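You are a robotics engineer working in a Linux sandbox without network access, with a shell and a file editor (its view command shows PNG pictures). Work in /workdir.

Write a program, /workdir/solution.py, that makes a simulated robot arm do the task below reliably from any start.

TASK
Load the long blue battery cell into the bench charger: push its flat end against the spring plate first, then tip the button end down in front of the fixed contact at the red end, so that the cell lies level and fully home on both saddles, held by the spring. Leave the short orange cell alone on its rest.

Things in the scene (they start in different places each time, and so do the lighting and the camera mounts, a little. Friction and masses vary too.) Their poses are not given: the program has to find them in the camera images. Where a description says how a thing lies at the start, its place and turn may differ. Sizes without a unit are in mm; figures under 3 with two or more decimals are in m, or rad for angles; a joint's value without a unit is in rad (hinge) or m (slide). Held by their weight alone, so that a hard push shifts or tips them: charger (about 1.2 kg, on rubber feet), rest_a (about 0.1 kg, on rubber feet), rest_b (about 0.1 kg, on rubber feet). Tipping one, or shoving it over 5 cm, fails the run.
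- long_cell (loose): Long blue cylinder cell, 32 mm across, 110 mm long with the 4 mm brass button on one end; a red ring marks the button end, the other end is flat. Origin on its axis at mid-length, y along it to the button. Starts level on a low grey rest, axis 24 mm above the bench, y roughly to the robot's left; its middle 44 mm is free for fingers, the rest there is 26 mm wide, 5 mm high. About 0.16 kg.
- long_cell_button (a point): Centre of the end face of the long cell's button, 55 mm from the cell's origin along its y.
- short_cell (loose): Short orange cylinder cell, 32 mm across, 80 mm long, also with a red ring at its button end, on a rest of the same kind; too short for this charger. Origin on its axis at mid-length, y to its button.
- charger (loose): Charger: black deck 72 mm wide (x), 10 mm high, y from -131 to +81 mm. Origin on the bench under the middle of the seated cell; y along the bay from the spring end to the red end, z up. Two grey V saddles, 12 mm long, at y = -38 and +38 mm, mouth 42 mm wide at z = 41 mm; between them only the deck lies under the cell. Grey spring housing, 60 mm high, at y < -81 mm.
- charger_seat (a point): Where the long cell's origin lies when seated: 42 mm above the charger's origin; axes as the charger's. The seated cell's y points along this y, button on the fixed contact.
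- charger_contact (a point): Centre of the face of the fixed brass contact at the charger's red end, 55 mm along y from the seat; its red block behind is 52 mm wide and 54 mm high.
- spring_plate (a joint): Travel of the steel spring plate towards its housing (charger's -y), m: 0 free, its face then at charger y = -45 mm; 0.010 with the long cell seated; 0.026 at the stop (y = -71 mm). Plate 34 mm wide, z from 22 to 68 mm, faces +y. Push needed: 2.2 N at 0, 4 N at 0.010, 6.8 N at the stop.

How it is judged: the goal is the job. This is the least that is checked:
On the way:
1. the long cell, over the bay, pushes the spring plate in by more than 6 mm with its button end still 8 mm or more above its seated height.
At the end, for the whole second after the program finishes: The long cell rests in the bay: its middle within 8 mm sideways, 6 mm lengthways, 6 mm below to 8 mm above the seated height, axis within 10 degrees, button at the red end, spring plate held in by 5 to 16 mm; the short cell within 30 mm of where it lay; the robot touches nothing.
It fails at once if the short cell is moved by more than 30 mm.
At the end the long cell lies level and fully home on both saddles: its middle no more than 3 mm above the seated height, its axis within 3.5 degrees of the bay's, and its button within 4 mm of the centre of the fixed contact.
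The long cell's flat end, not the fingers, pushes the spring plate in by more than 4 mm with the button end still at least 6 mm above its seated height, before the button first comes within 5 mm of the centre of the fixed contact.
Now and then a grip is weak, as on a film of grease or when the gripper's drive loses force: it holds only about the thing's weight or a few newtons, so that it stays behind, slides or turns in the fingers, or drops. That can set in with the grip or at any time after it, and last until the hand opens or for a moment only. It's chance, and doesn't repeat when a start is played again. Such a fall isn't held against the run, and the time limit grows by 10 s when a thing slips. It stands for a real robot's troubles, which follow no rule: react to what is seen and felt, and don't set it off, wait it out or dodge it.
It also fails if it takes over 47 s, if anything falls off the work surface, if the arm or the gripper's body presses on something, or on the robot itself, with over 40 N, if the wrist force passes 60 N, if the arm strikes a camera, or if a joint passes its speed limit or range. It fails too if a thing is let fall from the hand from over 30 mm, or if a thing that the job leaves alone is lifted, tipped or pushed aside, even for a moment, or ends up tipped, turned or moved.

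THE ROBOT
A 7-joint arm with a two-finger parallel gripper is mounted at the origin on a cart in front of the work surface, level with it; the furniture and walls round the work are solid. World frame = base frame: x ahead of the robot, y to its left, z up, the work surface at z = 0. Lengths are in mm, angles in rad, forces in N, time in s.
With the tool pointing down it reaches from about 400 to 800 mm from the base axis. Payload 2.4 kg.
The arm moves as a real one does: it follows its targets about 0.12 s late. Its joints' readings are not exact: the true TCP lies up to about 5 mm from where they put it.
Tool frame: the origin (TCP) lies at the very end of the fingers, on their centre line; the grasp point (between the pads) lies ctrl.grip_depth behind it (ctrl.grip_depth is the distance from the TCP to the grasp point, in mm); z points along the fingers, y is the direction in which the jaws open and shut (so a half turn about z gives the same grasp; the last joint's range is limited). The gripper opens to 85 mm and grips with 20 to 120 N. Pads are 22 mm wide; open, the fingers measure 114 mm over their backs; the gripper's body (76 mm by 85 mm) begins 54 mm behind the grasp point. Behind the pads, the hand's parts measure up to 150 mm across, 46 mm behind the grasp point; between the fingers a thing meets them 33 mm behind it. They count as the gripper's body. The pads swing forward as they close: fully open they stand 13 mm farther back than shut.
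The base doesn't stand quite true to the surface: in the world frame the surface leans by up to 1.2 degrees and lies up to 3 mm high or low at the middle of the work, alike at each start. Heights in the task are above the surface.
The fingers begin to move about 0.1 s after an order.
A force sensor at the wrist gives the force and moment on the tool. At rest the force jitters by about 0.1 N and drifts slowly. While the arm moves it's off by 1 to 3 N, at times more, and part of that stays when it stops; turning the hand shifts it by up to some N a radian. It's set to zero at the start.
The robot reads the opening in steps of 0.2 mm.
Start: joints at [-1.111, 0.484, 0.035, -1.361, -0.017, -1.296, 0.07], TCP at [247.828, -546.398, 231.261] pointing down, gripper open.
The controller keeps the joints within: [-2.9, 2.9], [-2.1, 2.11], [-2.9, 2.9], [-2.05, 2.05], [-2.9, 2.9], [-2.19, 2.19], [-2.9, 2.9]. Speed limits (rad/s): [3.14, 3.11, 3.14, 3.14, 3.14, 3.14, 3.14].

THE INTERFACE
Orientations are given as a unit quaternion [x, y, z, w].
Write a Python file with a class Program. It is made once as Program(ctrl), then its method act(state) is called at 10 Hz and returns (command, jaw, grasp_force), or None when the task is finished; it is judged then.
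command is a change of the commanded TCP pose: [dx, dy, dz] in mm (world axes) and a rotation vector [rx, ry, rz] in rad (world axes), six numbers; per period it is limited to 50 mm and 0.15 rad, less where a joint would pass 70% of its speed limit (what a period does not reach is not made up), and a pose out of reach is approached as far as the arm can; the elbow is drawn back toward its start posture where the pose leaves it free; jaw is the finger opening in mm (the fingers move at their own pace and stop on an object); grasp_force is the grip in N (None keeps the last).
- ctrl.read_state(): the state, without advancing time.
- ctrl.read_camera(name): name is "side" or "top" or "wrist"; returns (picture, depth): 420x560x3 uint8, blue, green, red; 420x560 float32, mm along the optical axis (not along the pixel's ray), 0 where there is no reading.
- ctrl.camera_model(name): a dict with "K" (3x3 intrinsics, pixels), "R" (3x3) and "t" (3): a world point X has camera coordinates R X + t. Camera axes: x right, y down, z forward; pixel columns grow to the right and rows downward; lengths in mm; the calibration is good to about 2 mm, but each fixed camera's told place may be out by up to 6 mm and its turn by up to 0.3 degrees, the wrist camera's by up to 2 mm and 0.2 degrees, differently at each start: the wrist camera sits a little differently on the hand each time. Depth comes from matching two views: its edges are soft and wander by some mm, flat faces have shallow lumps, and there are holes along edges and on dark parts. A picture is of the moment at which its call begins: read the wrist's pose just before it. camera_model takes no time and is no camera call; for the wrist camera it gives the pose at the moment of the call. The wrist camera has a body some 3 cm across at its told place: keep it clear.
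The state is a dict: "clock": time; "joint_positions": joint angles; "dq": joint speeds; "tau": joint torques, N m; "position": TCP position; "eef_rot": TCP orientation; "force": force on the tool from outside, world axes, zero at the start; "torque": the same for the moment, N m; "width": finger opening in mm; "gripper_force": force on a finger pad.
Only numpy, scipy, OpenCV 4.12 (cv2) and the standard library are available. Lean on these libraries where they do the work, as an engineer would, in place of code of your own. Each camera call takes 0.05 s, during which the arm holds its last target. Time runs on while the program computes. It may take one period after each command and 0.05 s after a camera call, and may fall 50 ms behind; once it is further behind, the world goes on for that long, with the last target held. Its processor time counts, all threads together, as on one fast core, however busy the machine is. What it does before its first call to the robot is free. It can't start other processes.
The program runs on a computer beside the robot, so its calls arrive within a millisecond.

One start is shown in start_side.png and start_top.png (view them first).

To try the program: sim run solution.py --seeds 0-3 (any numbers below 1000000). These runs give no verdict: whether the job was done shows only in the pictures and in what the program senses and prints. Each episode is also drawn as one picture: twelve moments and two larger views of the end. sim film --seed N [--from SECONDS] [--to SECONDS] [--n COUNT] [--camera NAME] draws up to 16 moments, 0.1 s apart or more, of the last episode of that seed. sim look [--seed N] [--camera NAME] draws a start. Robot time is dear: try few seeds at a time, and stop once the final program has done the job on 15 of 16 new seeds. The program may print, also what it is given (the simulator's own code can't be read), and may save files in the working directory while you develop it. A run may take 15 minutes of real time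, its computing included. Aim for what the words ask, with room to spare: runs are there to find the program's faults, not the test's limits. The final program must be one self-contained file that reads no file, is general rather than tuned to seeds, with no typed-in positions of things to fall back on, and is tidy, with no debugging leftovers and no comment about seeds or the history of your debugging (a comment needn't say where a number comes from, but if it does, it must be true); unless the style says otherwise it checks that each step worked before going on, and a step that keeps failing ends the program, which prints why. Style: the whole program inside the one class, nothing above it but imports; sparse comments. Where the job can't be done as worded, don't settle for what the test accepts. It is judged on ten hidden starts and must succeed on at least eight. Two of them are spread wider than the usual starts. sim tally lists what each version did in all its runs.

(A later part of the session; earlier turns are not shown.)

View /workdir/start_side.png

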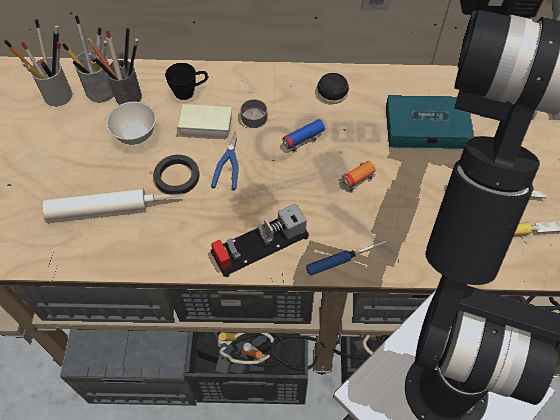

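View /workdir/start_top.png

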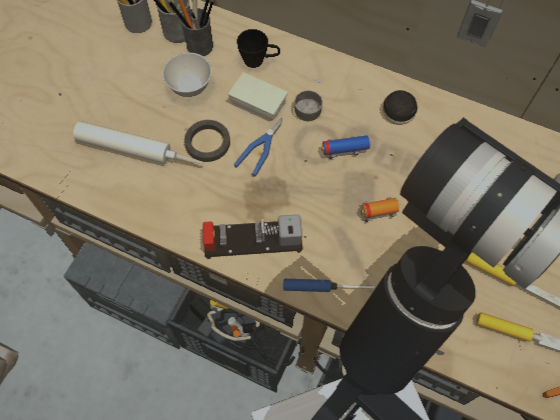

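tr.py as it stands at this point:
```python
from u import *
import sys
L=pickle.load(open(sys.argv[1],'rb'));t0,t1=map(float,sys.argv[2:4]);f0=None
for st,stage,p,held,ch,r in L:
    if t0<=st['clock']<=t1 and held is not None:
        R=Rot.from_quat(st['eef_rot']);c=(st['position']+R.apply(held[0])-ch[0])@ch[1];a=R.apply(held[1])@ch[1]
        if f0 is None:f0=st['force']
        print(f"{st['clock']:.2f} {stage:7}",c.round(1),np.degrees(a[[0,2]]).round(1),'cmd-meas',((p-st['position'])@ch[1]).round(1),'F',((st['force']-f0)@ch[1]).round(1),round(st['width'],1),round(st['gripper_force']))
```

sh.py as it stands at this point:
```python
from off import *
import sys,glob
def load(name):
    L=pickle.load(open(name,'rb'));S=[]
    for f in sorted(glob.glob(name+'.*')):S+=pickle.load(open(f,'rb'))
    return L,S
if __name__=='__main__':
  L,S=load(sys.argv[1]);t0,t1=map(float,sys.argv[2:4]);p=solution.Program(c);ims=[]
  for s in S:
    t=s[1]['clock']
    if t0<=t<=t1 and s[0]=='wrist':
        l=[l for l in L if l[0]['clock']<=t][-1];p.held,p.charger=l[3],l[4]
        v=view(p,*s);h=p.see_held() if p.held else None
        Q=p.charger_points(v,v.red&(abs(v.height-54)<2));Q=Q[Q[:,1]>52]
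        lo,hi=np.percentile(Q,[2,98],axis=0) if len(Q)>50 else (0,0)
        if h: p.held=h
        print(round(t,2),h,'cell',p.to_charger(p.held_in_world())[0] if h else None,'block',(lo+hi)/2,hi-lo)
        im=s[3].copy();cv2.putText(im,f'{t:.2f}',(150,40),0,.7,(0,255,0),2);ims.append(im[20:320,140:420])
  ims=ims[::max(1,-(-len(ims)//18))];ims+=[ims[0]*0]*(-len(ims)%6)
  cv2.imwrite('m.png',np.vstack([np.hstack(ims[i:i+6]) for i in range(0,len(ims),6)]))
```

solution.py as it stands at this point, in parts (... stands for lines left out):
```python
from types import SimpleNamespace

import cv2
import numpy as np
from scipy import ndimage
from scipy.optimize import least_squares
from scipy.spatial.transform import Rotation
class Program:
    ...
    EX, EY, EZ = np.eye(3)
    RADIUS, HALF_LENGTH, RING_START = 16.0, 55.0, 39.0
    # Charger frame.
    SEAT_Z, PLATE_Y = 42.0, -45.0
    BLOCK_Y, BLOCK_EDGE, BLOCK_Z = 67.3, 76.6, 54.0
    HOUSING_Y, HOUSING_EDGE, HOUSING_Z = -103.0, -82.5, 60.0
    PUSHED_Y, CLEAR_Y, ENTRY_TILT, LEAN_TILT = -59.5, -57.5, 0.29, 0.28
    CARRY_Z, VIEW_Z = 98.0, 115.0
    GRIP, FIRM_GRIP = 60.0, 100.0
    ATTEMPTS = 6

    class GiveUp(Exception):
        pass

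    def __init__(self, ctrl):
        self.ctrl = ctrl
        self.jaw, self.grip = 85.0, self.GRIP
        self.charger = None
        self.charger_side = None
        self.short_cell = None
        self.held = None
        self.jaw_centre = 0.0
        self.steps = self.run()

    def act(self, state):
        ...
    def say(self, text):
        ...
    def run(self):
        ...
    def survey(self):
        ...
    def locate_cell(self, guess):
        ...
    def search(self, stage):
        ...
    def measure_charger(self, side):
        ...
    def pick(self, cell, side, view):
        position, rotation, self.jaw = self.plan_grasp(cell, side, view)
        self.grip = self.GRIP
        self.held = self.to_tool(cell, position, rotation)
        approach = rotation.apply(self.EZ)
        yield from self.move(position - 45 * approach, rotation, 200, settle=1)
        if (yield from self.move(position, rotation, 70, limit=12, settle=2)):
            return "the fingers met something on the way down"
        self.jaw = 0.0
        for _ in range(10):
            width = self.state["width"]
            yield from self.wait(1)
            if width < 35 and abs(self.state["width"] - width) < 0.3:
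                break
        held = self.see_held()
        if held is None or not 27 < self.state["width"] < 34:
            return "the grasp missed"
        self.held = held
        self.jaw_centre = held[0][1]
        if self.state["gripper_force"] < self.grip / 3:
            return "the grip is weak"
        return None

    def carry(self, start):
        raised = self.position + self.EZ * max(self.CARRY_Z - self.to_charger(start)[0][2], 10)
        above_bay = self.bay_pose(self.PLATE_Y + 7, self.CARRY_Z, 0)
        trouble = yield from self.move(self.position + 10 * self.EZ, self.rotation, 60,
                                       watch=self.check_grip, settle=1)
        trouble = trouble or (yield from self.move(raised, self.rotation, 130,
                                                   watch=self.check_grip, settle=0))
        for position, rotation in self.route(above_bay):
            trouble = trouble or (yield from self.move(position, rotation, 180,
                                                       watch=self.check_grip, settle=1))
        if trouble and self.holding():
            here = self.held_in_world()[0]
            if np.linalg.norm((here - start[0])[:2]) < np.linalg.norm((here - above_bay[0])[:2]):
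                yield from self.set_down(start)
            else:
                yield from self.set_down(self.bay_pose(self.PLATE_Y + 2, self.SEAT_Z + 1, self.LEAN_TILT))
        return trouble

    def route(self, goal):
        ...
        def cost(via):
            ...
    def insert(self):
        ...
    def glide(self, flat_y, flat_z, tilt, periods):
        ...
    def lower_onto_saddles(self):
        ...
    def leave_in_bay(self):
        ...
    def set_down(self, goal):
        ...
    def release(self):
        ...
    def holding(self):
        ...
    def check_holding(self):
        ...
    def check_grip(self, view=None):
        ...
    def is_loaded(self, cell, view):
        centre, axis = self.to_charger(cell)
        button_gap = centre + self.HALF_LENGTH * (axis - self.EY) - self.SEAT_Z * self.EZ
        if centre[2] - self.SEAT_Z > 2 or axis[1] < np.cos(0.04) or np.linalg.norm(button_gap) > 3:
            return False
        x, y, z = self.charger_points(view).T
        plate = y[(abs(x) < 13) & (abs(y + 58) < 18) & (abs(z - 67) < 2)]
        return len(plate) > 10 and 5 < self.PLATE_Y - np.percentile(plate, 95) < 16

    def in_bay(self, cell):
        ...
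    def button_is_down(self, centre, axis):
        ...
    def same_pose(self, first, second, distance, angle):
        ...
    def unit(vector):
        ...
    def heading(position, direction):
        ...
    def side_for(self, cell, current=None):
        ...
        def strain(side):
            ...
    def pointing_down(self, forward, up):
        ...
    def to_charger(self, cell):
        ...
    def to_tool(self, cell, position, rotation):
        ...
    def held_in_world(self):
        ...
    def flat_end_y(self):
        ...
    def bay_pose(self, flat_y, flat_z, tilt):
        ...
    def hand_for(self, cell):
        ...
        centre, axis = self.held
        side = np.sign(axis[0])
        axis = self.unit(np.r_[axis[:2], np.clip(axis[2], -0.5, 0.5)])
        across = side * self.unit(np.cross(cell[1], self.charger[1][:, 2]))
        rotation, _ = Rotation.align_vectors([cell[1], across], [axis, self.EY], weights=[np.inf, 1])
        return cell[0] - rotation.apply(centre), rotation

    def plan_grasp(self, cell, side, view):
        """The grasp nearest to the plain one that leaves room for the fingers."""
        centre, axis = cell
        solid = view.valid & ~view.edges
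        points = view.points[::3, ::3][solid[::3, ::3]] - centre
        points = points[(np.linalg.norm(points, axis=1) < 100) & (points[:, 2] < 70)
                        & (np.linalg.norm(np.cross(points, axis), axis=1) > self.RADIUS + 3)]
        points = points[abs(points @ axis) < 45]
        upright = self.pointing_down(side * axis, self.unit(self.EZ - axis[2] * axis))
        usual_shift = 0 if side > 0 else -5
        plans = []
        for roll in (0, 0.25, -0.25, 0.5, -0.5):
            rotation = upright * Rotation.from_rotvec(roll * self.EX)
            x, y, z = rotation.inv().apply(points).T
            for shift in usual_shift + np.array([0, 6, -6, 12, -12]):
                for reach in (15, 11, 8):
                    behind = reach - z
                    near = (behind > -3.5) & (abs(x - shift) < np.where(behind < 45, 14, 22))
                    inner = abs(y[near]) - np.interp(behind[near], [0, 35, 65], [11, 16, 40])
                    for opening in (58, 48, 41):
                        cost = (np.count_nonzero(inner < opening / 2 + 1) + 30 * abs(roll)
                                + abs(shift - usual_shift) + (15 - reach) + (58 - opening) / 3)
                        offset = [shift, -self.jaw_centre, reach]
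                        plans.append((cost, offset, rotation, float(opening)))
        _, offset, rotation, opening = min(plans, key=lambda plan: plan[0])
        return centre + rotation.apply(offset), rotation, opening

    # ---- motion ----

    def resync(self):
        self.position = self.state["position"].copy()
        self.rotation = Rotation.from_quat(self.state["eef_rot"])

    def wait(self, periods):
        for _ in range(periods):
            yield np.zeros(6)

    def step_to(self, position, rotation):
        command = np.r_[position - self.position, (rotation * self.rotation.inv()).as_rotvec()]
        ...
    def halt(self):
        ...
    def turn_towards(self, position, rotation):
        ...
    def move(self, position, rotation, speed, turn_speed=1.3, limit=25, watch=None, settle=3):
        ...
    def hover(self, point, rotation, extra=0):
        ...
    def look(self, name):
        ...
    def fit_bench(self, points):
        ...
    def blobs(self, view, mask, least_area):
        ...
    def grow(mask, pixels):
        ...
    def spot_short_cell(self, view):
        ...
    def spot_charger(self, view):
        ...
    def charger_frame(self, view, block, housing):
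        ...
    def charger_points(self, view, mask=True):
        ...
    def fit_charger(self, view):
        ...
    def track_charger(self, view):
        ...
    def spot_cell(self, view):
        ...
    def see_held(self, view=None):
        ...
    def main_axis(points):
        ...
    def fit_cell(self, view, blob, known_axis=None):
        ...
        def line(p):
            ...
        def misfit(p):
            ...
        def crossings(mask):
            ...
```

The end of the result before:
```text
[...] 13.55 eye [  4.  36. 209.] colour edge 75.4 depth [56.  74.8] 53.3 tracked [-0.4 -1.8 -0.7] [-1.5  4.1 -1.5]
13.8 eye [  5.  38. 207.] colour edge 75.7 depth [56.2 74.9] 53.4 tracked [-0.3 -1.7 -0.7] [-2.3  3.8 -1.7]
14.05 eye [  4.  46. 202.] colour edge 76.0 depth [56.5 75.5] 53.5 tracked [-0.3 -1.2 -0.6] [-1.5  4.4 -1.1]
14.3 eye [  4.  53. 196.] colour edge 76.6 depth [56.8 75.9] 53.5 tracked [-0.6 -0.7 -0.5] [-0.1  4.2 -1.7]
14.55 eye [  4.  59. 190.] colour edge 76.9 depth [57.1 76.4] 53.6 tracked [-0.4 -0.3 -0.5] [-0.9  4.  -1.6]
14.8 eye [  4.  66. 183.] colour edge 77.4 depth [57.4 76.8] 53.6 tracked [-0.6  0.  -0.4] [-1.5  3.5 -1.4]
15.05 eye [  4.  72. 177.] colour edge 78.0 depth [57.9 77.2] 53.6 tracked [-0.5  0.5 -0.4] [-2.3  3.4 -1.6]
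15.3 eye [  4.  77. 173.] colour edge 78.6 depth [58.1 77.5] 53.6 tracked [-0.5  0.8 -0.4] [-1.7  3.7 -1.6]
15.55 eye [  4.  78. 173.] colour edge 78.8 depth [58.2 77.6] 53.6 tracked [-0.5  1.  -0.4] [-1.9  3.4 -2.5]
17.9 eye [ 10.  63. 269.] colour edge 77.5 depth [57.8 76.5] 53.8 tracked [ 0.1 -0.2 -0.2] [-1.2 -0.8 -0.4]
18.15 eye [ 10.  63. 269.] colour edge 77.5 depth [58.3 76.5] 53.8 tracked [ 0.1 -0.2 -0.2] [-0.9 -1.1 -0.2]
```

```bash
cd /workdir; rm d/r_*; cat > f.tmpl <<'E'
class Program(Logged):
    MODE,STAGE,AFTER,JAW,DUR=PARAMS
    t0=None;done=False
    def side_for(s,cell,current=None):
        return -1 if s.MODE=='flip' else super().side_for(cell,current)
    def hook(s,r):
        t=s.state['clock']
        if s.t0 is None and s.stage==s.STAGE: s.t0=t
        if s.t0 is not None and not s.done and t>=s.t0+s.AFTER:
            if s.stage in('release','look') or t>s.t0+s.AFTER+s.DUR: s.done=True
            else:
                if not hasattr(s,'told'): s.told=1;s.say('INJECT')
                return r[0],s.JAW,r[2]
        return r
E
cat > inj.sh <<'E'
# name seeds params
sed "s/PARAMS/$3/" f.tmpl > f_$1.txt; python3 mk.py t_$1.py f_$1.txt; sim run t_$1.py --seeds $2
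E
bash inj.sh flip 6 "'flip','none',0,0,0"; bash inj.sh drop 2,4 "'x','carry',2.4,40.,0.3"; bash inj.sh weak 7 "'x','insert',1.9,31.8,9"
```

```text
seed 6: ran (18.65 s)
  peaks (forces smoothed over 0.04 s; joint_speed as a share of its limit): {'wrist_N': 12.33, 'joint_speed': 0.35}
  printed:
      4.0 s  cell in charger frame [ -15.26 -221.04   24.77] [ 0.29  0.96 -0.  ]; charger [551.13 -28.39   5.02] yaw 85
      6.0 s  picked side -1 cell [ 517.51 -247.29   30.61] [ 0.37  0.93 -0.  ] held [  6.28  -0.23 -14.7 ] [-1.   -0.01  0.  ] w 30.2 f 59
      9.7 s  insert
     14.6 s  [-56.4 slid [-1.  -1.6  0.4] Fy 4.2] [-58.7 slid [-0.9 -1.7  0.4] Fy 4.9] [-59.4 slid [ 0.6 -4.1 -0.3] Fy 0.2] [-57.3 slid [ 0.7 -3.9 -0.4] Fy -0.2]
     15.4 s  lowered [-0.12 -1.43 41.87] dF [-2.27  1.16 11.18]
     17.3 s  in bay [-0.17  1.86 41.99] [-0.33  0.04] plate 9.320695668509963
     17.3 s  the cell is seated and held by the spring
    /workdir/d/r_551_-35.pk qmax [1.11 0.68 0.17 1.8  0.28 1.3  1.75]
seed 6 drawn, picture: /workdir/pics/film_13_6.png
1 run
seed 2: ran (31.41 s, 0.06 s of it while the program computed)
  peaks (forces smoothed over 0.04 s; joint_speed as a share of its limit): {'wrist_N': 8.17, 'joint_speed': 0.38}
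  printed:
      4.4 s  cell in charger frame [  47.98 -265.32   24.78] [-0.04  1.   -0.  ]; charger [547.46 110.69   3.21] yaw 76
      6.7 s  picked side 1 cell [ 527.   -158.05   29.07] [ 0.21  0.98 -0.  ] held [ -0.72  -0.79 -14.23] [ 1. -0. -0.] w 30.2 f 59
      9.1 s  INJECT
     10.1 s  the cell was lost; looking again
     14.7 s  cell in charger frame [ 80.94 -94.72  14.78] [-0.3  -0.96  0.  ]; charger [547.46 110.69   3.21] yaw 76
     16.9 s  picked side 1 cell [601.77  -1.15  20.01] [-0.52 -0.85 -0.01] held [-1.08 -0.54 -7.82] [ 1. -0.  0.] w 29.9 f 59
     22.4 s  insert
     27.3 s  [-57.9 slid [ 0.1 -2.  -0.8] Fy 5.2] [-60.0 slid [ 0.2 -2.  -0.8] Fy 5.5] [-60.5 slid [-0.8  1.6  0.3] Fy -0.2] [-58.5 slid [-0.8  1.9  0.2] Fy -0.6]
     28.1 s  lowered [ 0.12 -2.3  41.67] dF [-0.66  0.33  2.88]
     30.0 s  in bay [-0.21  0.31 41.75] [-0.18  0.01] plate 9.763627806068484
     30.0 s  the cell is seated and held by the spring
    /workdir/d/r_548_110.pk qmax [1.11 0.77 0.49 1.95 0.33 1.3  2.12]
seed 4: ran (30.25 s)
  peaks (forces smoothed over 0.04 s; joint_speed as a share of its limit): {'wrist_N': 55.08, 'joint_speed': 0.52}
  printed:
      4.5 s  cell in charger frame [-119.4  -135.41   25.01] [-0.61  0.79 -0.  ]; charger [561.43 -32.75   2.12] yaw 90
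      6.8 s  picked side 1 cell [ 440.36 -166.97   25.44] [-0.6   0.8  -0.02] held [  0.79  -0.87 -14.51] [ 1.   -0.01 -0.  ] w 30.4 f 59
      9.2 s  INJECT
     10.1 s  the cell slipped; looking again
     12.0 s  cell in charger frame [-63.31 -46.34  15.99] [-0.  1. -0.]; charger [561.43 -32.75   2.12] yaw 90
     13.7 s  picked side 1 cell [497.38 -78.44  17.  ] [ 0.01  1.   -0.01] held [-0.   -0.87 -8.  ] [1. 0. 0.] w 40.9 f 12
     13.7 s  the fingers met something on the way down; looking again
     15.3 s  cell in charger frame [-63.22 -46.35  15.91] [-0.  1. -0.]; charger [561.43 -32.75   2.12] yaw 90
     16.9 s  picked side 1 cell [497.48 -78.45  16.92] [ 0.01  1.   -0.01] held [-0.   -0.87 -8.  ] [1. 0. 0.] w 41.1 f 8
     16.9 s  the fingers met something on the way down; looking again
     18.7 s  cell in charger frame [-63.26 -46.11  15.97] [-0.  1.  0.]; charger [561.43 -32.75   2.12] yaw 90
     20.4 s  picked side 1 cell [497.43 -78.2   16.98] [ 0.01  1.   -0.01] held [ 0.   -0.87 -8.  ] [ 1.  0. -0.] w 40.9 f 11
     20.4 s  the fingers met something on the way down; looking again
     22.1 s  cell in charger frame [-63.24 -46.35  15.87] [-0.  1. -0.]; charger [561.43 -32.75   2.12] yaw 90
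     23.8 s  picked side 1 cell [497.45 -78.45  16.88] [ 0.    1.   -0.01] held [-0.   -0.87 -8.  ] [ 1. -0. -0.] w 40.9 f 12
     23.8 s  the fingers met something on the way down; looking again
     25.5 s  cell in charger frame [-63.2  -46.34  15.91] [-0.  1. -0.]; charger [561.43 -32.75   2.12] yaw 90
     27.1 s  picked side 1 cell [497.49 -78.44  16.92] [ 0.01  1.   -0.01] held [-0.   -0.87 -8.  ] [1. 0. 0.] w 40.9 f 12
     27.1 s  the fingers met something on the way down; looking again
     28.9 s  cell in charger frame [-63.2  -46.28  15.96] [-0.  1. -0.]; charger [561.43 -32.75   2.12] yaw 90
     28.9 s  giving up: the cell is not seated after 6 attempts
    /workdir/d/r_561_-33.pk qmax [1.11 0.58 0.46 1.99 0.22 1.3  2.49]
seed 2 drawn, picture: /workdir/pics/film_15_2.png
seed 4 drawn, picture: /workdir/pics/film_15_4.png
2 run
seed 7: ran (19.05 s)
  peaks (forces smoothed over 0.04 s; joint_speed as a share of its limit): {'wrist_N': 8.81, 'joint_speed': 0.43}
  printed:
      4.4 s  cell in charger frame [ 135.74 -124.73   22.95] [-0.59  0.8  -0.  ]; charger [473.16 -28.74   3.86] yaw 80
      6.3 s  picked side 1 cell [ 585.46 -174.22   30.95] [-0.45  0.89 -0.02] held [  0.1   -1.56 -13.87] [1. 0. 0.] w 30.2 f 59
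      9.9 s  insert
     11.8 s  INJECT
     14.8 s  [-56.5 slid [-0.6 -2.2 -1.1] Fy 4.2] [-58.7 slid [-0.7 -2.3 -1.1] Fy 4.8] [-59.8 slid [-0.   2.2  0.3] Fy -0.4] [-57.4 slid [-0.   2.5  0.3] Fy -0.8]
     15.8 s  lowered [ 0.13 -1.75 40.15] dF [-3.51 -0.45  5.35]
     17.7 s  in bay [-0.02  0.15 41.86] [-0.08 -0.17] plate 9.847936871530173
     17.7 s  the cell is seated and held by the spring
    /workdir/d/r_473_-29.pk qmax [1.11 0.71 0.38 2.   0.39 1.3  2.21]
seed 7 drawn, picture: /workdir/pics/film_16_7.png
1 run
```

```bash
cd /workdir; python3 tr.py d/r_561_-33.pk 8.9 14.2; sim film --seed 4 --from 9 --to 14 --n 16 --camera wrist; sim film --seed 2 --from 9 --to 17 --n 16 --camera side; python3 tr.py d/r_473_-29.pk 11.5 13
```

```text
8.90 carry   [ -92.4 -102.8   98. ] [-28.1   0. ] cmd-meas [22.1 29.3 -0.3] F [0. 0. 0.] 30.4 59
9.05 carry   [-79.1 -85.9  98. ] [-24.8   0. ] cmd-meas [19.6 26.3 -0.2] F [-1.  -1.   0.6] 30.4 59
9.15 carry   [-70.7 -74.7  98.1] [-22.   0.] cmd-meas [22.  29.  -0.3] F [ 0.1 -1.2  1. ] 30.4 59
9.30 carry   [-57.5 -58.   98.1] [-18.4   0. ] cmd-meas [19.6 26.2 -0.2] F [ 0.3 -1.   0. ] 30.4 59
9.40 carry   [-51.6 -48.2  66.6] [-14.3  -2.8] cmd-meas [11.1 15.2 -0.5] F [-0.5 -0.7  1.7] 39.9 0
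9.55 carry   [-39.1 -32.6  66.5] [-11.4  -2.8] cmd-meas [-1.3 -0.1 -0.4] F [ 1.4 -0.1  2.2] 40.0 0
9.65 carry   [-39.3 -31.9  66.3] [-11.   -2.8] cmd-meas [1.4 2.  1.8] F [ 0.5 -1.5  2. ] 40.0 0
9.75 carry   [-39.8 -31.9  66.4] [-10.7  -2.8] cmd-meas [7.  7.6 5.7] F [ 0.2 -1.2  1.6] 26.7 0
9.85 carry   [-38.3 -30.8  68.3] [-9.9 -2.6] cmd-meas [5.5 6.7 3.8] F [-0.4 -1.9  1.6] 11.8 0
9.95 carry   [-33.2 -27.4  71.8] [-9.  -2.4] cmd-meas [0.4 3.4 0.3] F [ 0.5 -1.6  2.1] 0.2 0
10.05 release [-31.4 -25.2  72.6] [-8.8 -2.3] cmd-meas [-1.3  1.2 -0.5] F [-0.5 -0.9  1.5] 0.0 0
10.20 release [-31.6 -24.5  72.4] [-8.8 -2.2] cmd-meas [-1.1  0.5 -0.3] F [ 0.1 -0.8  1.8] 0.0 0
10.30 release [-31.5 -24.   72.3] [-8.8 -2.2] cmd-meas [-1.2  0.1 -0.3] F [-0.  -1.1  1.8] 13.3 0
10.40 release [-31.4 -23.5  72.3] [-8.8 -2.2] cmd-meas [-1.3 -0.4 -0.2] F [-0.1 -1.   1.9] 28.2 0
10.50 release [-31.5 -23.1  72.1] [-8.9 -2.1] cmd-meas [-1.2 -0.9 -0. ] F [-0.2 -1.3  1.9] 43.2 0
10.60 look    [-31.8 -23.   71.9] [-8.9 -2.2] cmd-meas [-1.1 -1.4 13.2] F [ 0.1 -1.1  1.7] 48.0 0
10.70 look    [-33.7 -23.2  72.4] [-8.8 -2.1] cmd-meas [-0.4 -2.4 25.9] F [ 0.4 -1.3  0.3] 48.0 0
10.80 look    [-36.1 -24.   81.5] [-8.5 -2. ] cmd-meas [ 1.8 -1.6 16.9] F [ 0.5 -1.6  1.2] 61.2 0
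10.90 look    [-34.8 -25.   94.2] [-8.2 -1.9] cmd-meas [ 0.4 -0.6  4.3] F [-0.3 -1.1  2.8] 75.0 0
11.00 look    [-34.2 -25.7  98.2] [-8.1 -1.9] cmd-meas [-0.2  0.1  0.2] F [ 0.6 -0.9  2.1] 84.9 0
11.10 look    [-34.8 -26.2  98.2] [-8.  -1.9] cmd-meas [-7.5 -5.2  0.2] F [ 0.2 -0.9  1.6] 85.0 0
11.25 look    [-35.3 -26.9  98.3] [-7.7 -2. ] cmd-meas [-22.  -14.9   0.5] F [ 0.7 -0.4  1.6] 85.0 0
11.35 look    [-41.5 -30.6  98.2] [-5.9 -2. ] cmd-meas [-23.4 -16.2   0.8] F [ 0.4 -0.4  1.1] 85.0 0
11.45 look    [-55.2 -39.9  98.5] [-2.5 -2.1] cmd-meas [-9.7 -6.7  0.5] F [ 0.3 -0.7  1.2] 85.0 0
11.55 look    [-63.8 -46.5  99.5] [-0.3 -2.2] cmd-meas [-1.  -0.  -0.5] F [-0.6 -1.6  1.4] 85.0 0
11.65 look    [-64.6 -47.5  99.8] [ 0.3 -2.2] cmd-meas [-0.2  1.  -0.9] F [ 0.8 -1.2  1.6] 85.0 0
11.75 look    [-64.4 -47.8  99.8] [ 0.4 -2.2] cmd-meas [0. 0. 0.] F [ 0.6 -1.4  1.7] 85.0 0
11.90 look    [-64.3 -47.   99.5] [ 0.4 -2.1] cmd-meas [-0.2 -0.8  0.3] F [ 0.4 -1.5  1.8] 85.0 0
12.00 pick    [-61.3 -47.2 124.4] [-0.4  0.5] cmd-meas [-0.  -1.  -3.4] F [ 0.5 -1.4  1.7] 85.0 0
12.15 pick    [-61.1 -47.3 124. ] [-0.4  0.5] cmd-meas [ -0.3  -0.7 -11. ] F [ 0.3 -1.3  2. ] 85.0 0
12.25 pick    [-60.7 -47.2 121.2] [-0.4  0.5] cmd-meas [ -0.9  -0.4 -20.2] F [ 0.6 -0.8  1.9] 72.8 0
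12.35 pick    [-60.9 -47.  113.3] [-0.4  0.4] cmd-meas [ -1.   -0.1 -28.4] F [ 0.8 -1.4  2.8] 58.6 0
12.45 pick    [-61.3 -46.6 101.2] [-0.3  0.3] cmd-meas [ -0.7  -0.1 -28.2] F [ 0.4 -1.5  2. ] 43.5 0
12.55 pick    [-62.1 -46.2  86.1] [-0.3  0.2] cmd-meas [ -0.1  -0.2 -21.2] F [ 0.6 -1.6  1.2] 41.1 0
12.65 pick    [-62.9 -45.9  73.2] [-0.3  0.1] cmd-meas [  0.7  -0.5 -12.3] F [ 0.8 -1.   1.4] 41.1 0
12.75 pick    [-63.  -45.6  64.9] [-0.2  0. ] cmd-meas [ 0.8 -0.7 -3.9] F [-0.4 -1.2  1.5] 41.1 0
12.85 pick    [-62.8 -45.3  60.9] [-0.2  0. ] cmd-meas [ 0.5 -1.  -3.1] F [ 0.2 -1.3  1.2] 41.1 0
12.95 pick    [-62.3 -45.3  60.1] [-0.2 -0. ] cmd-meas [-0.2 -1.  -8.8] F [ 0.1 -1.4  2. ] 41.1 0
13.05 pick    [-61.7 -45.5  57.8] [-0.2 -0. ] cmd-meas [ -1.   -0.8 -12.9] F [ 0.1 -1.1  2.5] 41.1 0
13.15 pick    [-62.1 -45.6  51.9] [-0.2 -0. ] cmd-meas [ -0.7  -0.8 -13.5] F [ 0.3 -1.5  1.6] 41.1 0
13.25 pick    [-62.7 -45.6  44.9] [-0.2 -0. ] cmd-meas [ -0.2  -0.7 -12.9] F [ 0.3 -1.   1.7] 41.1 0
13.35 pick    [-63.  -45.5  38.2] [-0.2 -0. ] cmd-meas [ -0.1  -0.8 -12.6] F [-0.7 -0.9  2.2] 41.1 0
13.45 pick    [-62.8 -45.6  32.2] [-0.2 -0. ] cmd-meas [0. 0. 0.] F [-4.8 -0.  28.2] 41.1 13
13.55 pick    [-62.3 -46.3  30.7] [-0.2 -0.1] cmd-meas [-0.5  0.7  1.6] F [-14.6   0.6  57.6] 40.9 28
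13.65 release [-62.4 -46.1  32.1] [-0.2 -0. ] cmd-meas [-0.4  0.5  0.2] F [-7.3  1.1 25.6] 40.9 12
13.75 release [-62.5 -45.6  32.3] [-0.2 -0. ] cmd-meas [-0.3  0.  -0. ] F [-5.9  0.  23.5] 40.9 11
13.85 release [-65.5 -45.4  31.9] [-0.2  0. ] cmd-meas [ 0.1 -0.   3.1] F [-12.   -1.9  22.8] 47.9 12
13.95 release [-65.5 -45.5  31.9] [-0.2  0. ] cmd-meas [0.3 0.  9.3] F [-11.7  -1.6  20.9] 47.9 11
14.05 release [-65.8 -45.2  33.3] [-0.1  0.1] cmd-meas [ 1.  -0.2 17.3] F [-4.3 -2.1  2.9] 48.0 2
14.15 release [-65.  -45.1  38.2] [-0.1  0.1] cmd-meas [0. 0. 0.] F [ 0.6 -0.9  1.1] 48.0 0
picture: /workdir/pics/part_1_4.png
picture: /workdir/pics/part_2_2.png
11.55 insert  [-0.4 15.  65.9] [-0.2 16.4] cmd-meas [-0.4 -5.9 -0.8] F [0. 0. 0.] 30.2 59
11.70 insert  [-0.6 12.3 65.3] [-0.1 16.4] cmd-meas [ 0.1 -4.7 -0.4] F [0.2 0.6 0.1] 30.2 59
11.80 insert  [-1.  11.1 65.1] [-0.1 16.5] cmd-meas [ 0.7 -5.2 -0.2] F [0.5 2.6 0.2] 30.2 59
11.95 insert  [-1.3  8.8 64.7] [-0.1 16.4] cmd-meas [ 1.3 -4.5  0. ] F [0.3 3.3 0.3] 30.2 59
12.05 insert  [-1.1  7.5 64.8] [-0.  16.5] cmd-meas [ 1.4 -4.8 -0.2] F [-0.9  3.7 -0.3] 31.9 4
12.20 insert  [-0.3  5.3 64.8] [-0.  16.4] cmd-meas [ 0.6 -4.3 -0.3] F [-0.5  3.9 -0.2] 31.9 4
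12.30 insert  [ 0.   3.9 64.9] [-0.  16.5] cmd-meas [ 0.3 -4.6 -0.5] F [-0.6  4.2 -0.1] 31.9 4
12.45 insert  [ 0.4  1.8 64.7] [-0.  16.4] cmd-meas [-0.2 -4.1 -0.5] F [-1.2  4.4  0.3] 31.9 4
12.55 insert  [ 0.6  0.7 64.7] [-0.  16.5] cmd-meas [-0.6 -3.  -0.6] F [-1.1  4.9 -0. ] 31.9 4
12.70 insert  [ 0.6 -1.3 64.5] [-0.  16.4] cmd-meas [-0.7 -1.  -0.6] F [-1.   5.3  0.5] 31.9 4
12.80 insert  [ 0.8 -1.4 64.5] [-0.1 16.4] cmd-meas [-1.  -1.2 -2.3] F [-0.5  5.4  0.5] 31.9 4
12.95 insert  [ 0.9 -2.  64.4] [ 0.  16.2] cmd-meas [-1.4 -0.9 -3.8] F [-1.4  5.4  0.5] 31.9 4
```

View /workdir/pics/part_1_4.png

View /workdir/pics/part_2_2.png

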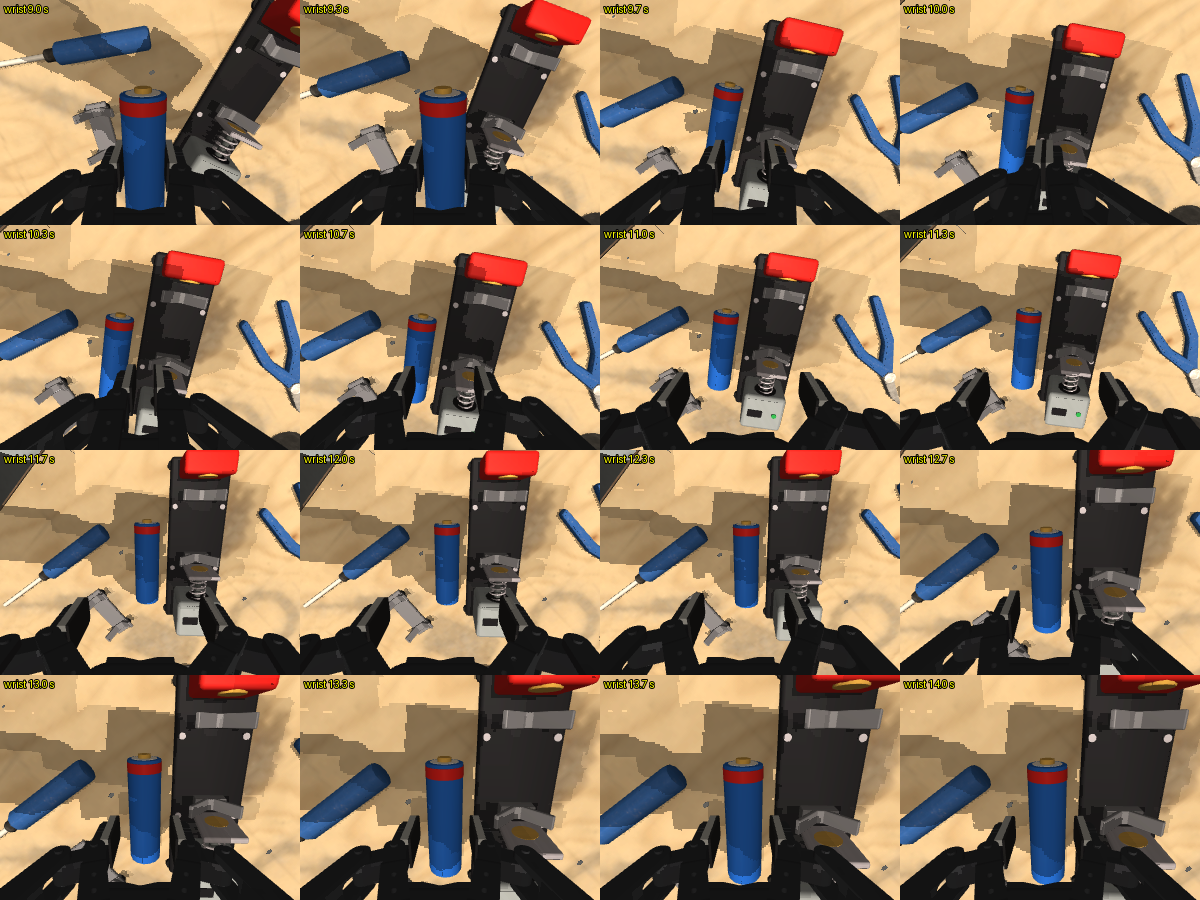

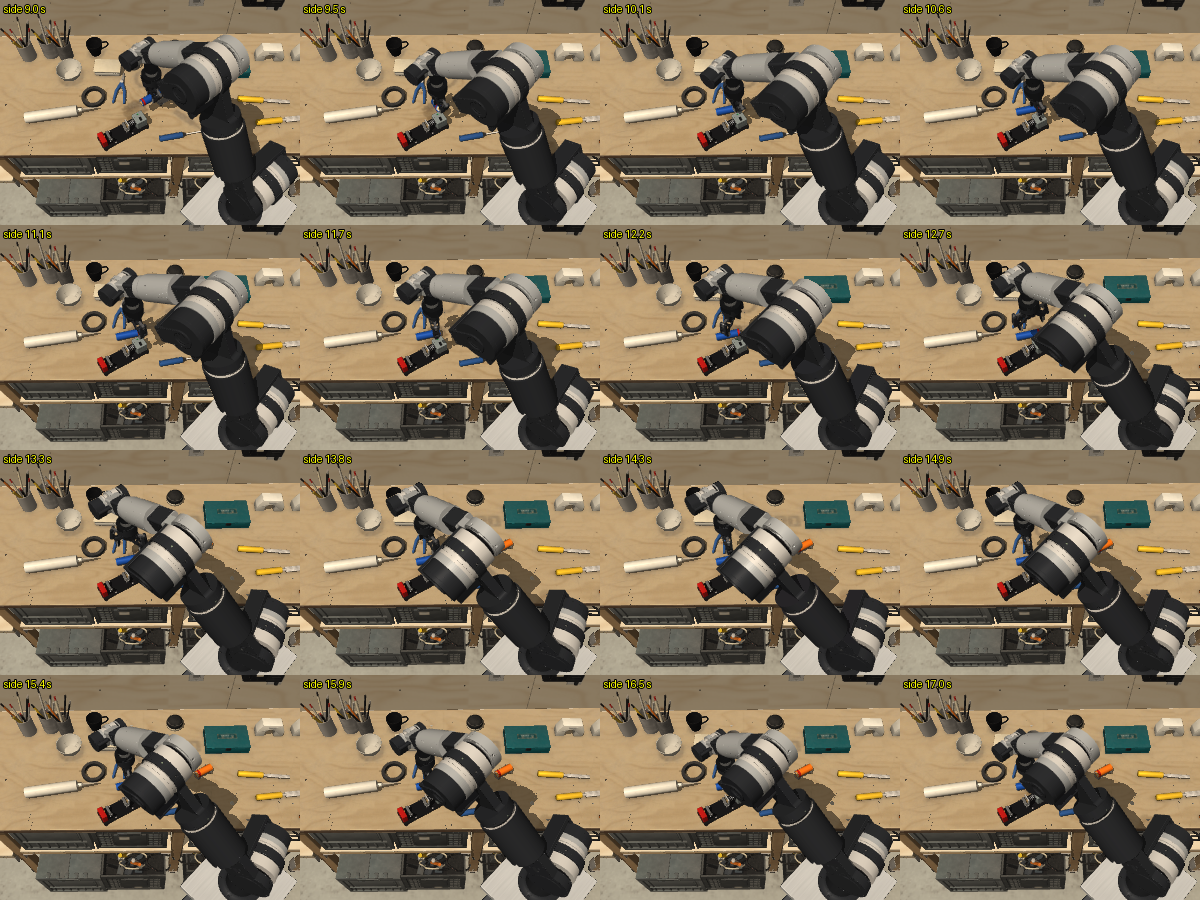

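```bash
cd /workdir; cat > a4.py <<'E'
from sh import *
p=solution.Program(c)
L,S=load('d/r_561_-33.pk')
out=[];seen=set()
for s in S:
    w=round(s[1]['width'])
    if s[0]=='wrist' and w not in seen and s[1]['position'][2]>80:
        seen.add(w);v=view(p,*s);R=Rot.from_quat(s[1]['eef_rot']);Q=R.inv().apply(v.points[v.valid&v.dark&~v.edges]-s[1]['position']);Q=Q[Q[:,2]<5]
        print('w',w,'tip',np.percentile(Q[:,2],99.9))
        for b in range(0,90,6):
            k=(-Q[:,2]>b)&(-Q[:,2]<b+6)
            if k.sum()>20: print('  ',b,(np.diff(np.percentile(Q[k,1],[.5,99.5]))/2-w/2).round(1),np.percentile(Q[k,0],99).round(1))
L,S=load('d/r_551_-35.pk')
ch=[l[4] for l in L if l[1]=='pick'][0]
for s in S:
    t=s[1]['clock']
    if s[0]=='wrist' and (t<3.5 or t>10.4):
        v=view(p,*s);o=(v.eye-ch[0])@ch[1];d=v.rays[v.red]@ch[1];Q=o+d*((54-o[2])/d[:,2])[:,None]
        p.charger=ch;P=p.charger_points(v,v.grey);P=P[(abs(P[:,2]-60)<2.5)&(abs(P[:,1]+95)<22)&(abs(P[:,0])<35)]
        Q=Q[(Q[:,1]>55)&(abs(Q[:,0])<20)]
        l=[l for l in L if l[0]['clock']<=t][-1]
        print(round(t,2),'eye',o.round(0),'colour edge',np.percentile(Q[:,1],99).round(1) if len(Q) else 0,'housing',np.percentile(P[:,1],[2,90,98]).round(1),len(P),np.median(P[:,2]).round(1),'tracked',((l[4][0]-ch[0])@ch[1]).round(1),(s[1]['force']@ch[1]).round(1))
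E
python3 a4.py; python3 sh.py d/r_551_-35.pk 10.4 18 >/dev/null 2>&1
```

View /workdir/m.png

```text
w 85 tip -13.812993517490643
   12 [8.6] 10.7
   18 [14.] 11.3
   24 [14.1] 11.1
   30 [13.] 11.1
   36 [12.9] 11.6
   42 [13.3] 11.5
   48 [27.2] 12.6
   54 [28.5] 14.0
   60 [28.6] 13.7
   66 [27.3] 16.8
   72 [23.7] 17.8
   78 [20.4] 17.9
   84 [-7.7] 18.2
w 30 tip -9.619714814346814
   6 [12.8] 11.7
   12 [12.9] 11.6
   18 [13.] 11.9
   24 [12.9] 11.2
   30 [6.2] 11.2
   36 [17.6] 12.5
   42 [29.6] 13.9
   48 [32.6] 13.6
   54 [34.1] 12.7
   60 [37.6] 17.0
   66 [40.2] 17.7
   72 [42.7] 17.6
   78 [44.2] 17.8
   84 [6.7] 18.1
w 40 tip -6.837671416656559
   0 [1.9] 10.7
   6 [11.7] 11.6
   12 [12.7] 11.6
   18 [12.8] 11.1
   24 [12.7] 11.4
   30 [16.3] 11.5
   36 [20.3] 12.4
   42 [32.7] 14.1
   48 [32.7] 13.6
   54 [33.1] 12.7
   60 [35.9] 16.8
   66 [37.3] 17.7
   72 [39.2] 17.7
   78 [39.9] 17.9
   84 [2.9] 18.1
w 0 tip -6.73859493131316
   6 [12.7] 10.8
   12 [12.6] 11.0
   18 [12.8] 11.4
   24 [13.] 11.7
   30 [11.3] 11.4
   36 [21.9] 12.8
   42 [30.8] 13.7
   48 [35.8] 14.0
   54 [39.7] 12.7
   60 [45.4] 17.0
   66 [49.2] 17.6
   72 [54.2] 17.7
   78 [57.3] 17.8
   84 [17.8] 18.1
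2.5 eye [ -8. -82. 269.] colour edge 77.4 housing [-116.4  -85.3  -82.2] 6441 60.3 tracked [0. 0. 0.] [ 1.1 -1.   0.1]
Traceback (most recent call last):
  File "/workdir/a4.py", line 22, in <module>
    print(round(t,2),'eye',o.round(0),'colour edge',np.percentile(Q[:,1],99).round(1) if len(Q) else 0,'housing',np.percentile(P[:,1],[2,90,98]).round(1),len(P),np.median(P[:,2]).round(1),'tracked',((l[4][0]-ch[0])@ch[1]).round(1),(s[1]['force']@ch[1]).round(1))
                                                                                                                 ~~~~~~~~~~~~~^^^^^^^^^^^^^^^^^^
IndexError: index -1 is out of bounds for axis 0 with size 0
```

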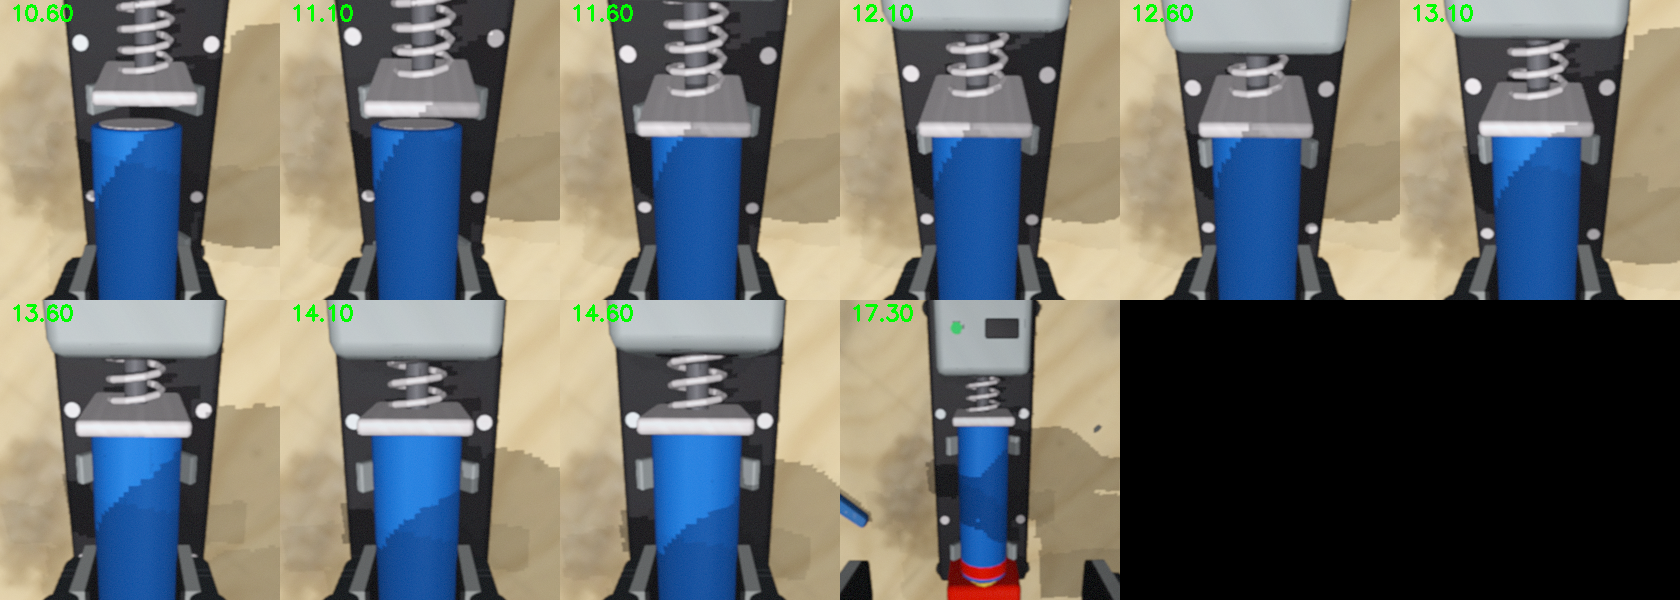

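```bash
cd /workdir; cp d/r_561_-33.pk* /tmp/; python3 - <<'E'
s=open('solution.py').read()
def rep(a,b):
    global s
    assert s.count(a)==1,a
    s=s.replace(a,b)
a=s.index("    def plan_grasp");b=s.index("    # ---- motion")
s=s[:a]+'''    def plan_grasp(self, cell, side, view):
        """The grasp nearest to the plain one that leaves room for the fingers, and that room."""
        centre, axis = cell
        others = view.valid & ~(view.edges & self.grow(view.blue, 5))
        points = view.points[::2, ::2][others[::2, ::2]] - centre
        points = points[(np.linalg.norm(points, axis=1) < 110) & (points[:, 2] < 70)
                        & (np.linalg.norm(np.cross(points, axis), axis=1) > self.RADIUS + 3)]
        points = points[np.unique(np.round(points / 2.5) @ [1, 200, 40000], return_index=True)[1]]
        upright = self.pointing_down(side * axis, self.unit(self.EZ - axis[2] * axis))

        # Seen from the flat end, the ring only shows if the hand sits a little towards it.
        options = sorted((abs(shift) + 30 * abs(roll) + 0.15 * (15 - reach) ** 2 + (58 - opening) / 3,
                          side * shift - 5 * (side < 0), roll, reach, opening)
                         for shift, roll, reach, opening in product(
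                             range(-24, 31, 6), (0, 0.2, -0.2, 0.4, -0.4), (15, 11, 8, 6), (58, 48, 40)))
        best = None
        for cost, shift, roll, reach, opening in options:
            if best and cost >= best[0]:
                break
            rotation = upright * Rotation.from_rotvec(roll * self.EX)
            offset = np.array([shift, -self.jaw_centre, reach])
            position = centre + rotation.apply(offset)
            x, y, behind = ((points @ rotation.as_matrix() - [shift, 0, reach]) * [1, 1, -1]).T
            gaps = np.max([abs(x) - np.interp(behind, *self.FINGER_HALF_WIDTH),
                           abs(y) - np.interp(behind, *self.FINGER_THICKNESS) - opening / 2,
                           self.RADIUS - abs(y) + 2, -behind], axis=0)
            room = np.partition(np.r_[gaps, np.full(4, 50)], 3)[3]
            cost += 15 * max(3.5 - room, 0)
            cost += sum(5 * max(12 - np.linalg.norm(position - tried), 0) for tried in self.blocked)
            if not best or cost < best[0]:
                best = cost, position, rotation, float(opening), room
        return best[1:]

'''+s[b:]
rep("from types import","from itertools import product\nfrom types import")
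rep("""    GRIP, FIRM""","""    # Outline of a finger and its linkage against the distance behind the TCP.
    FINGER_THICKNESS = (0, 8, 30, 36, 42, 58, 72), (9, 14, 14, 21, 33, 34, 42)
    FINGER_HALF_WIDTH = (36, 42, 56, 62), (12, 14, 14, 19)
    GRIP, FIRM""")
rep("""        self.jaw_centre = 0.0
""","""        self.jaw_centre = 0.0
        self.blocked = []
""")
a=s.index("        position, rotation, self.jaw = self.plan_grasp");b=s.index("        self.jaw = 0.0\n")
s=s[:a]+'''        position, rotation, self.jaw, room = self.plan_grasp(cell, side, view)
        self.grip = self.GRIP
        self.held = self.to_tool(cell, position, rotation)
        approach = rotation.apply(self.EZ)
        cramped = room < 3.5 or self.jaw < 58 or self.blocked
        yield from self.move(position - (55 if cramped else 45) * approach, rotation, 200, settle=1)
        if (yield from self.move(position, rotation, 35 if cramped else 60, limit=9, settle=2)):
            yield from self.move(self.position - 1.5 * approach, self.rotation, 30, limit=60, settle=1)
            if (self.position - cell[0]) @ approach < 4:
                self.blocked.append(position)
                return "the fingers met something on the way down"
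'''+s[b:]
rep("""        if trouble and self.holding():
            here""","""        if not trouble and (abs(self.held[0][0]) > 14 or self.held[0][2] > -6):
            trouble = "this grasp does not suit the bay"
        if trouble and self.holding():
            here""")
rep("""        if centre[2] - self.SEAT_Z > 2 or axis[1] < np.cos(0.04) or np.linalg.norm(button_gap) > 3:
""","""        if (centre[2] - self.SEAT_Z > 2 or axis[1] < np.cos(0.04)
                or np.linalg.norm(button_gap[::2]) > 2.5 or abs(button_gap[1]) > 3.5):
""")
open('solution.py','w').write(s)
E
cat > a5.py <<'E'
from sh import *
for nm in ('/tmp/r_561_-33.pk','d/r_548_110.pk','d/r_473_-29.pk','d/r_551_-35.pk'):
  L,S=load(nm);p=solution.Program(c)
  ts=[b[0]['clock'] for a,b in zip(L,L[1:]) if b[1]=='pick' and a[1]!='pick'][:2]+[L[-1][0]['clock']]
  for t in ts:
    s=[s for s in S if abs(s[1]['clock']-t)<.01][0];v=view(p,*s);ce=p.spot_cell(v);side=-1 if '551' in nm else 1
    t0=time.process_time();g=p.plan_grasp(ce,side,v);print(nm,t,p.to_tool(ce,g[0],g[1])[0],g[1].apply([0,1,0])[2].round(2),g[2:],round(time.process_time()-t0,3))
E
OMP_NUM_THREADS=1 OPENBLAS_NUM_THREADS=1 python3 a5.py
```

```text
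/tmp/r_561_-33.pk 4.5 [  0.  -0. -15.] 0.0 (58.0, np.float64(7.019834038630236)) 0.014
/tmp/r_561_-33.pk 12.0 [ 0.  0. -6.] 0.2 (40.0, np.float64(2.336146291230591)) 0.304
/tmp/r_561_-33.pk 28.9 [-0. -0. -6.] 0.2 (40.0, np.float64(3.668622367397509)) 0.147
d/r_548_110.pk 4.4 [ -0.  -0. -15.] 0.0 (58.0, np.float64(6.030789689475398)) 0.015
d/r_548_110.pk 14.7 [12. -0. -8.] -0.0 (40.0, np.float64(4.404192149308134)) 0.135
d/r_548_110.pk 30.0 [ -0.  -0. -15.] 0.0 (58.0, np.float64(14.30370266862591)) 0.012
d/r_473_-29.pk 4.4 [  0.  -0. -11.] 0.2 (40.0, np.float64(3.8885583484088357)) 0.039
d/r_473_-29.pk 17.7 [  0.   0. -15.] 0.0 (58.0, np.float64(14.376604540191266)) 0.013
d/r_551_-35.pk 4.0 [ -1.  -0. -15.] 0.0 (58.0, np.float64(6.74471680444821)) 0.017
d/r_551_-35.pk 17.3 [  5.   0. -15.] 0.0 (48.0, np.float64(7.17538633656698)) 0.013
```

```bash
cd /workdir; python3 - <<'E'
s=open('solution.py').read()
def rep(a,b):
    global s
    assert s.count(a)==1,a
    s=s.replace(a,b)
rep("(abs(self.held[0][0]) > 14 or self.held[0][2] > -6)","abs(self.held[0][0]) > 14")
rep("""                          side * shift - 5 * (side < 0), roll, reach, opening)""","""                          shift if side > 0 else -5 - shift, roll, reach, opening)""")
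rep("""        # Seen from the flat end, the ring only shows if the hand sits a little towards it.
""","""        # Seen from the flat end (side < 0), the ring only shows if the hand sits a little towards it.
""")
rep("""            cost += 15 * max(3.5 - room, 0)
""","""            cost += 15 * max(3.5 - room, 0) + 25 * (side < 0 and shift > -5)
""")
open('solution.py','w').write(s)
E
OMP_NUM_THREADS=1 python3 a5.py | tail -2; python3 -c "
from sh import *
L,S=load('d/r_473_-29.pk');cv2.imwrite('m.png',[s for s in S if abs(s[1]['clock']-4.4)<.01][0][3])"
rm d/r_*; bash inj.sh drop 4,3 "'x','carry',2.4,40.,0.3"; bash inj.sh weak 8 "'x','insert',1.9,32.0,9"
```

View /workdir/m.png

```text
d/r_551_-35.pk 4.0 [  5.   0. -15.] 0.0 (40.0, np.float64(3.070181561025823)) 0.043
d/r_551_-35.pk 17.3 [  5.   0. -15.] 0.0 (48.0, np.float64(7.17538633656698)) 0.016
seed 4: ran (26.58 s, 0.08 s of it while the program computed)
  peaks (forces smoothed over 0.04 s; joint_speed as a share of its limit): {'wrist_N': 12.78, 'joint_speed': 0.52}
  printed:
      4.5 s  cell in charger frame [-119.4  -135.41   25.01] [-0.61  0.79 -0.  ]; charger [561.43 -32.75   2.12] yaw 90
      6.8 s  picked side 1 cell [ 440.36 -166.97   25.44] [-0.6   0.8  -0.02] held [  0.78  -0.92 -14.6 ] [ 1. -0. -0.] w 30.4 f 59
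      9.2 s  INJECT
     10.2 s  the cell slipped; looking again
     12.1 s  cell in charger frame [-63.64 -46.37  15.98] [ 0.  1. -0.]; charger [561.43 -32.75   2.12] yaw 90
     14.9 s  picked side 1 cell [497.05 -78.46  16.98] [ 0.01  1.   -0.01] held [-0.89 -0.89 -6.54] [ 1.   -0.01 -0.  ] w 29.9 f 59
     17.7 s  insert
     22.6 s  [-56.4 slid [-0.3 -0.8 -0.2] Fy 5.1] [-58.1 slid [-0.6 -1.1 -0.2] Fy 5.2] [-59.0 slid [0.3 1.4 0.2] Fy 0.2] [-58.1 slid [0.1 1.6 0.2] Fy -0.1]
     23.4 s  lowered [ 0.06 -0.58 41.77] dF [-4.88 -3.08 12.38]
     25.2 s  in bay [-0.1   0.25 42.11] [0.12 0.02] plate 9.833982882670497
     25.2 s  the cell is seated and held by the spring
    /workdir/d/r_562_-33.pk qmax [1.11 0.63 0.46 2.01 0.29 1.3  2.49]
seed 3: ran (21.2 s)
  peaks (forces smoothed over 0.04 s; joint_speed as a share of its limit): {'wrist_N': 5.2, 'joint_speed': 0.28}
  printed:
      4.7 s  cell in charger frame [  38.97 -254.48   24.03] [ 0.06  1.   -0.  ]; charger [493.3   10.27   3.64] yaw 93
      6.8 s  picked side 1 cell [ 542.91 -242.03   30.81] [ 0.01  1.   -0.01] held [ -0.    -0.95 -14.57] [ 1.  0. -0.] w 30.2 f 59
      9.2 s  INJECT
     10.1 s  the cell was lost; looking again
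     19.9 s  giving up: the long cell was not found lying still
    /workdir/d/r_493_10.pk qmax [1.11 0.7  0.46 1.97 0.26 1.38 1.9 ]
seed 3 drawn, picture: /workdir/pics/film_18_3.png
seed 4 drawn, picture: /workdir/pics/film_18_4.png
2 run
seed 8: ran (43.0 s)
  peaks (forces smoothed over 0.04 s; joint_speed as a share of its limit): {'wrist_N': 15.25, 'joint_speed': 0.35}
  printed:
      4.7 s  cell in charger frame [-131.91 -181.88   24.92] [ 0.28  0.96 -0.01]; charger [522.51 -48.94   5.01] yaw 100
      7.0 s  picked side 1 cell [ 422.04 -250.     29.11] [ 0.11  0.99 -0.01] held [  0.09  -1.62 -14.02] [ 1.  0. -0.] w 30.2 f 59
     10.8 s  insert
     12.8 s  INJECT
     13.2 s  [-35.3 slid [-0.6 -0.5 -1.2] Fy 0.6]
     14.1 s  the cell slipped; looking again
     15.8 s  cell in charger frame [-1.04 19.79 50.98] [-0.01  0.86  0.51]; charger [522.51 -47.83   4.75] yaw 100
     18.3 s  picked side 1 cell [516.89 -28.04  55.43] [-0.16  0.85  0.49] held [-20.36  -2.03  -8.46] [1.   0.02 0.01] w 29.9 f 60
     22.4 s  this grasp does not suit the bay; looking again
     24.8 s  cell in charger frame [-0.47 20.55 51.04] [-0.01  0.86  0.51]; charger [522.51 -47.83   4.75] yaw 100
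     27.1 s  picked side 1 cell [517.34 -27.19  55.5 ] [-0.17  0.85  0.49] held [ 21.85  -1.78 -15.86] [ 1.   -0.01 -0.  ] w 30.2 f 59
     30.8 s  this grasp does not suit the bay; looking again
     32.8 s  in bay [ 0.42 15.32 57.54] [ 0.68 17.45] plate 0.2220361677218321
     34.8 s  picked side 1 cell [518.86 -32.27  62.08] [-0.15  0.94  0.29] held [-13.18  -1.82 -15.41] [1.   0.01 0.01] w 30.2 f 59
     34.8 s  insert
     39.0 s  [-57.6 slid [-0.8 -2.  -0.9] Fy 4.5] [-59.4 slid [-0.8 -1.8 -0.9] Fy 4.6] [-60.1 slid [0.  2.  0.4] Fy 0.7] [-57.9 slid [-0.1  2.3  0.4] Fy 0.1]
     39.8 s  lowered [-0.12 -2.13 41.64] dF [-3.31  1.94 13.54]
     41.6 s  in bay [-0.16  0.54 41.79] [ 0.32 -0.04] plate 9.507579638042358
     41.6 s  the cell is seated and held by the spring
    /workdir/d/r_522_-49.pk qmax [1.11 0.71 0.44 1.91 0.43 1.3  2.25]
seed 8 drawn, picture: /workdir/pics/film_19_8.png
1 run
```

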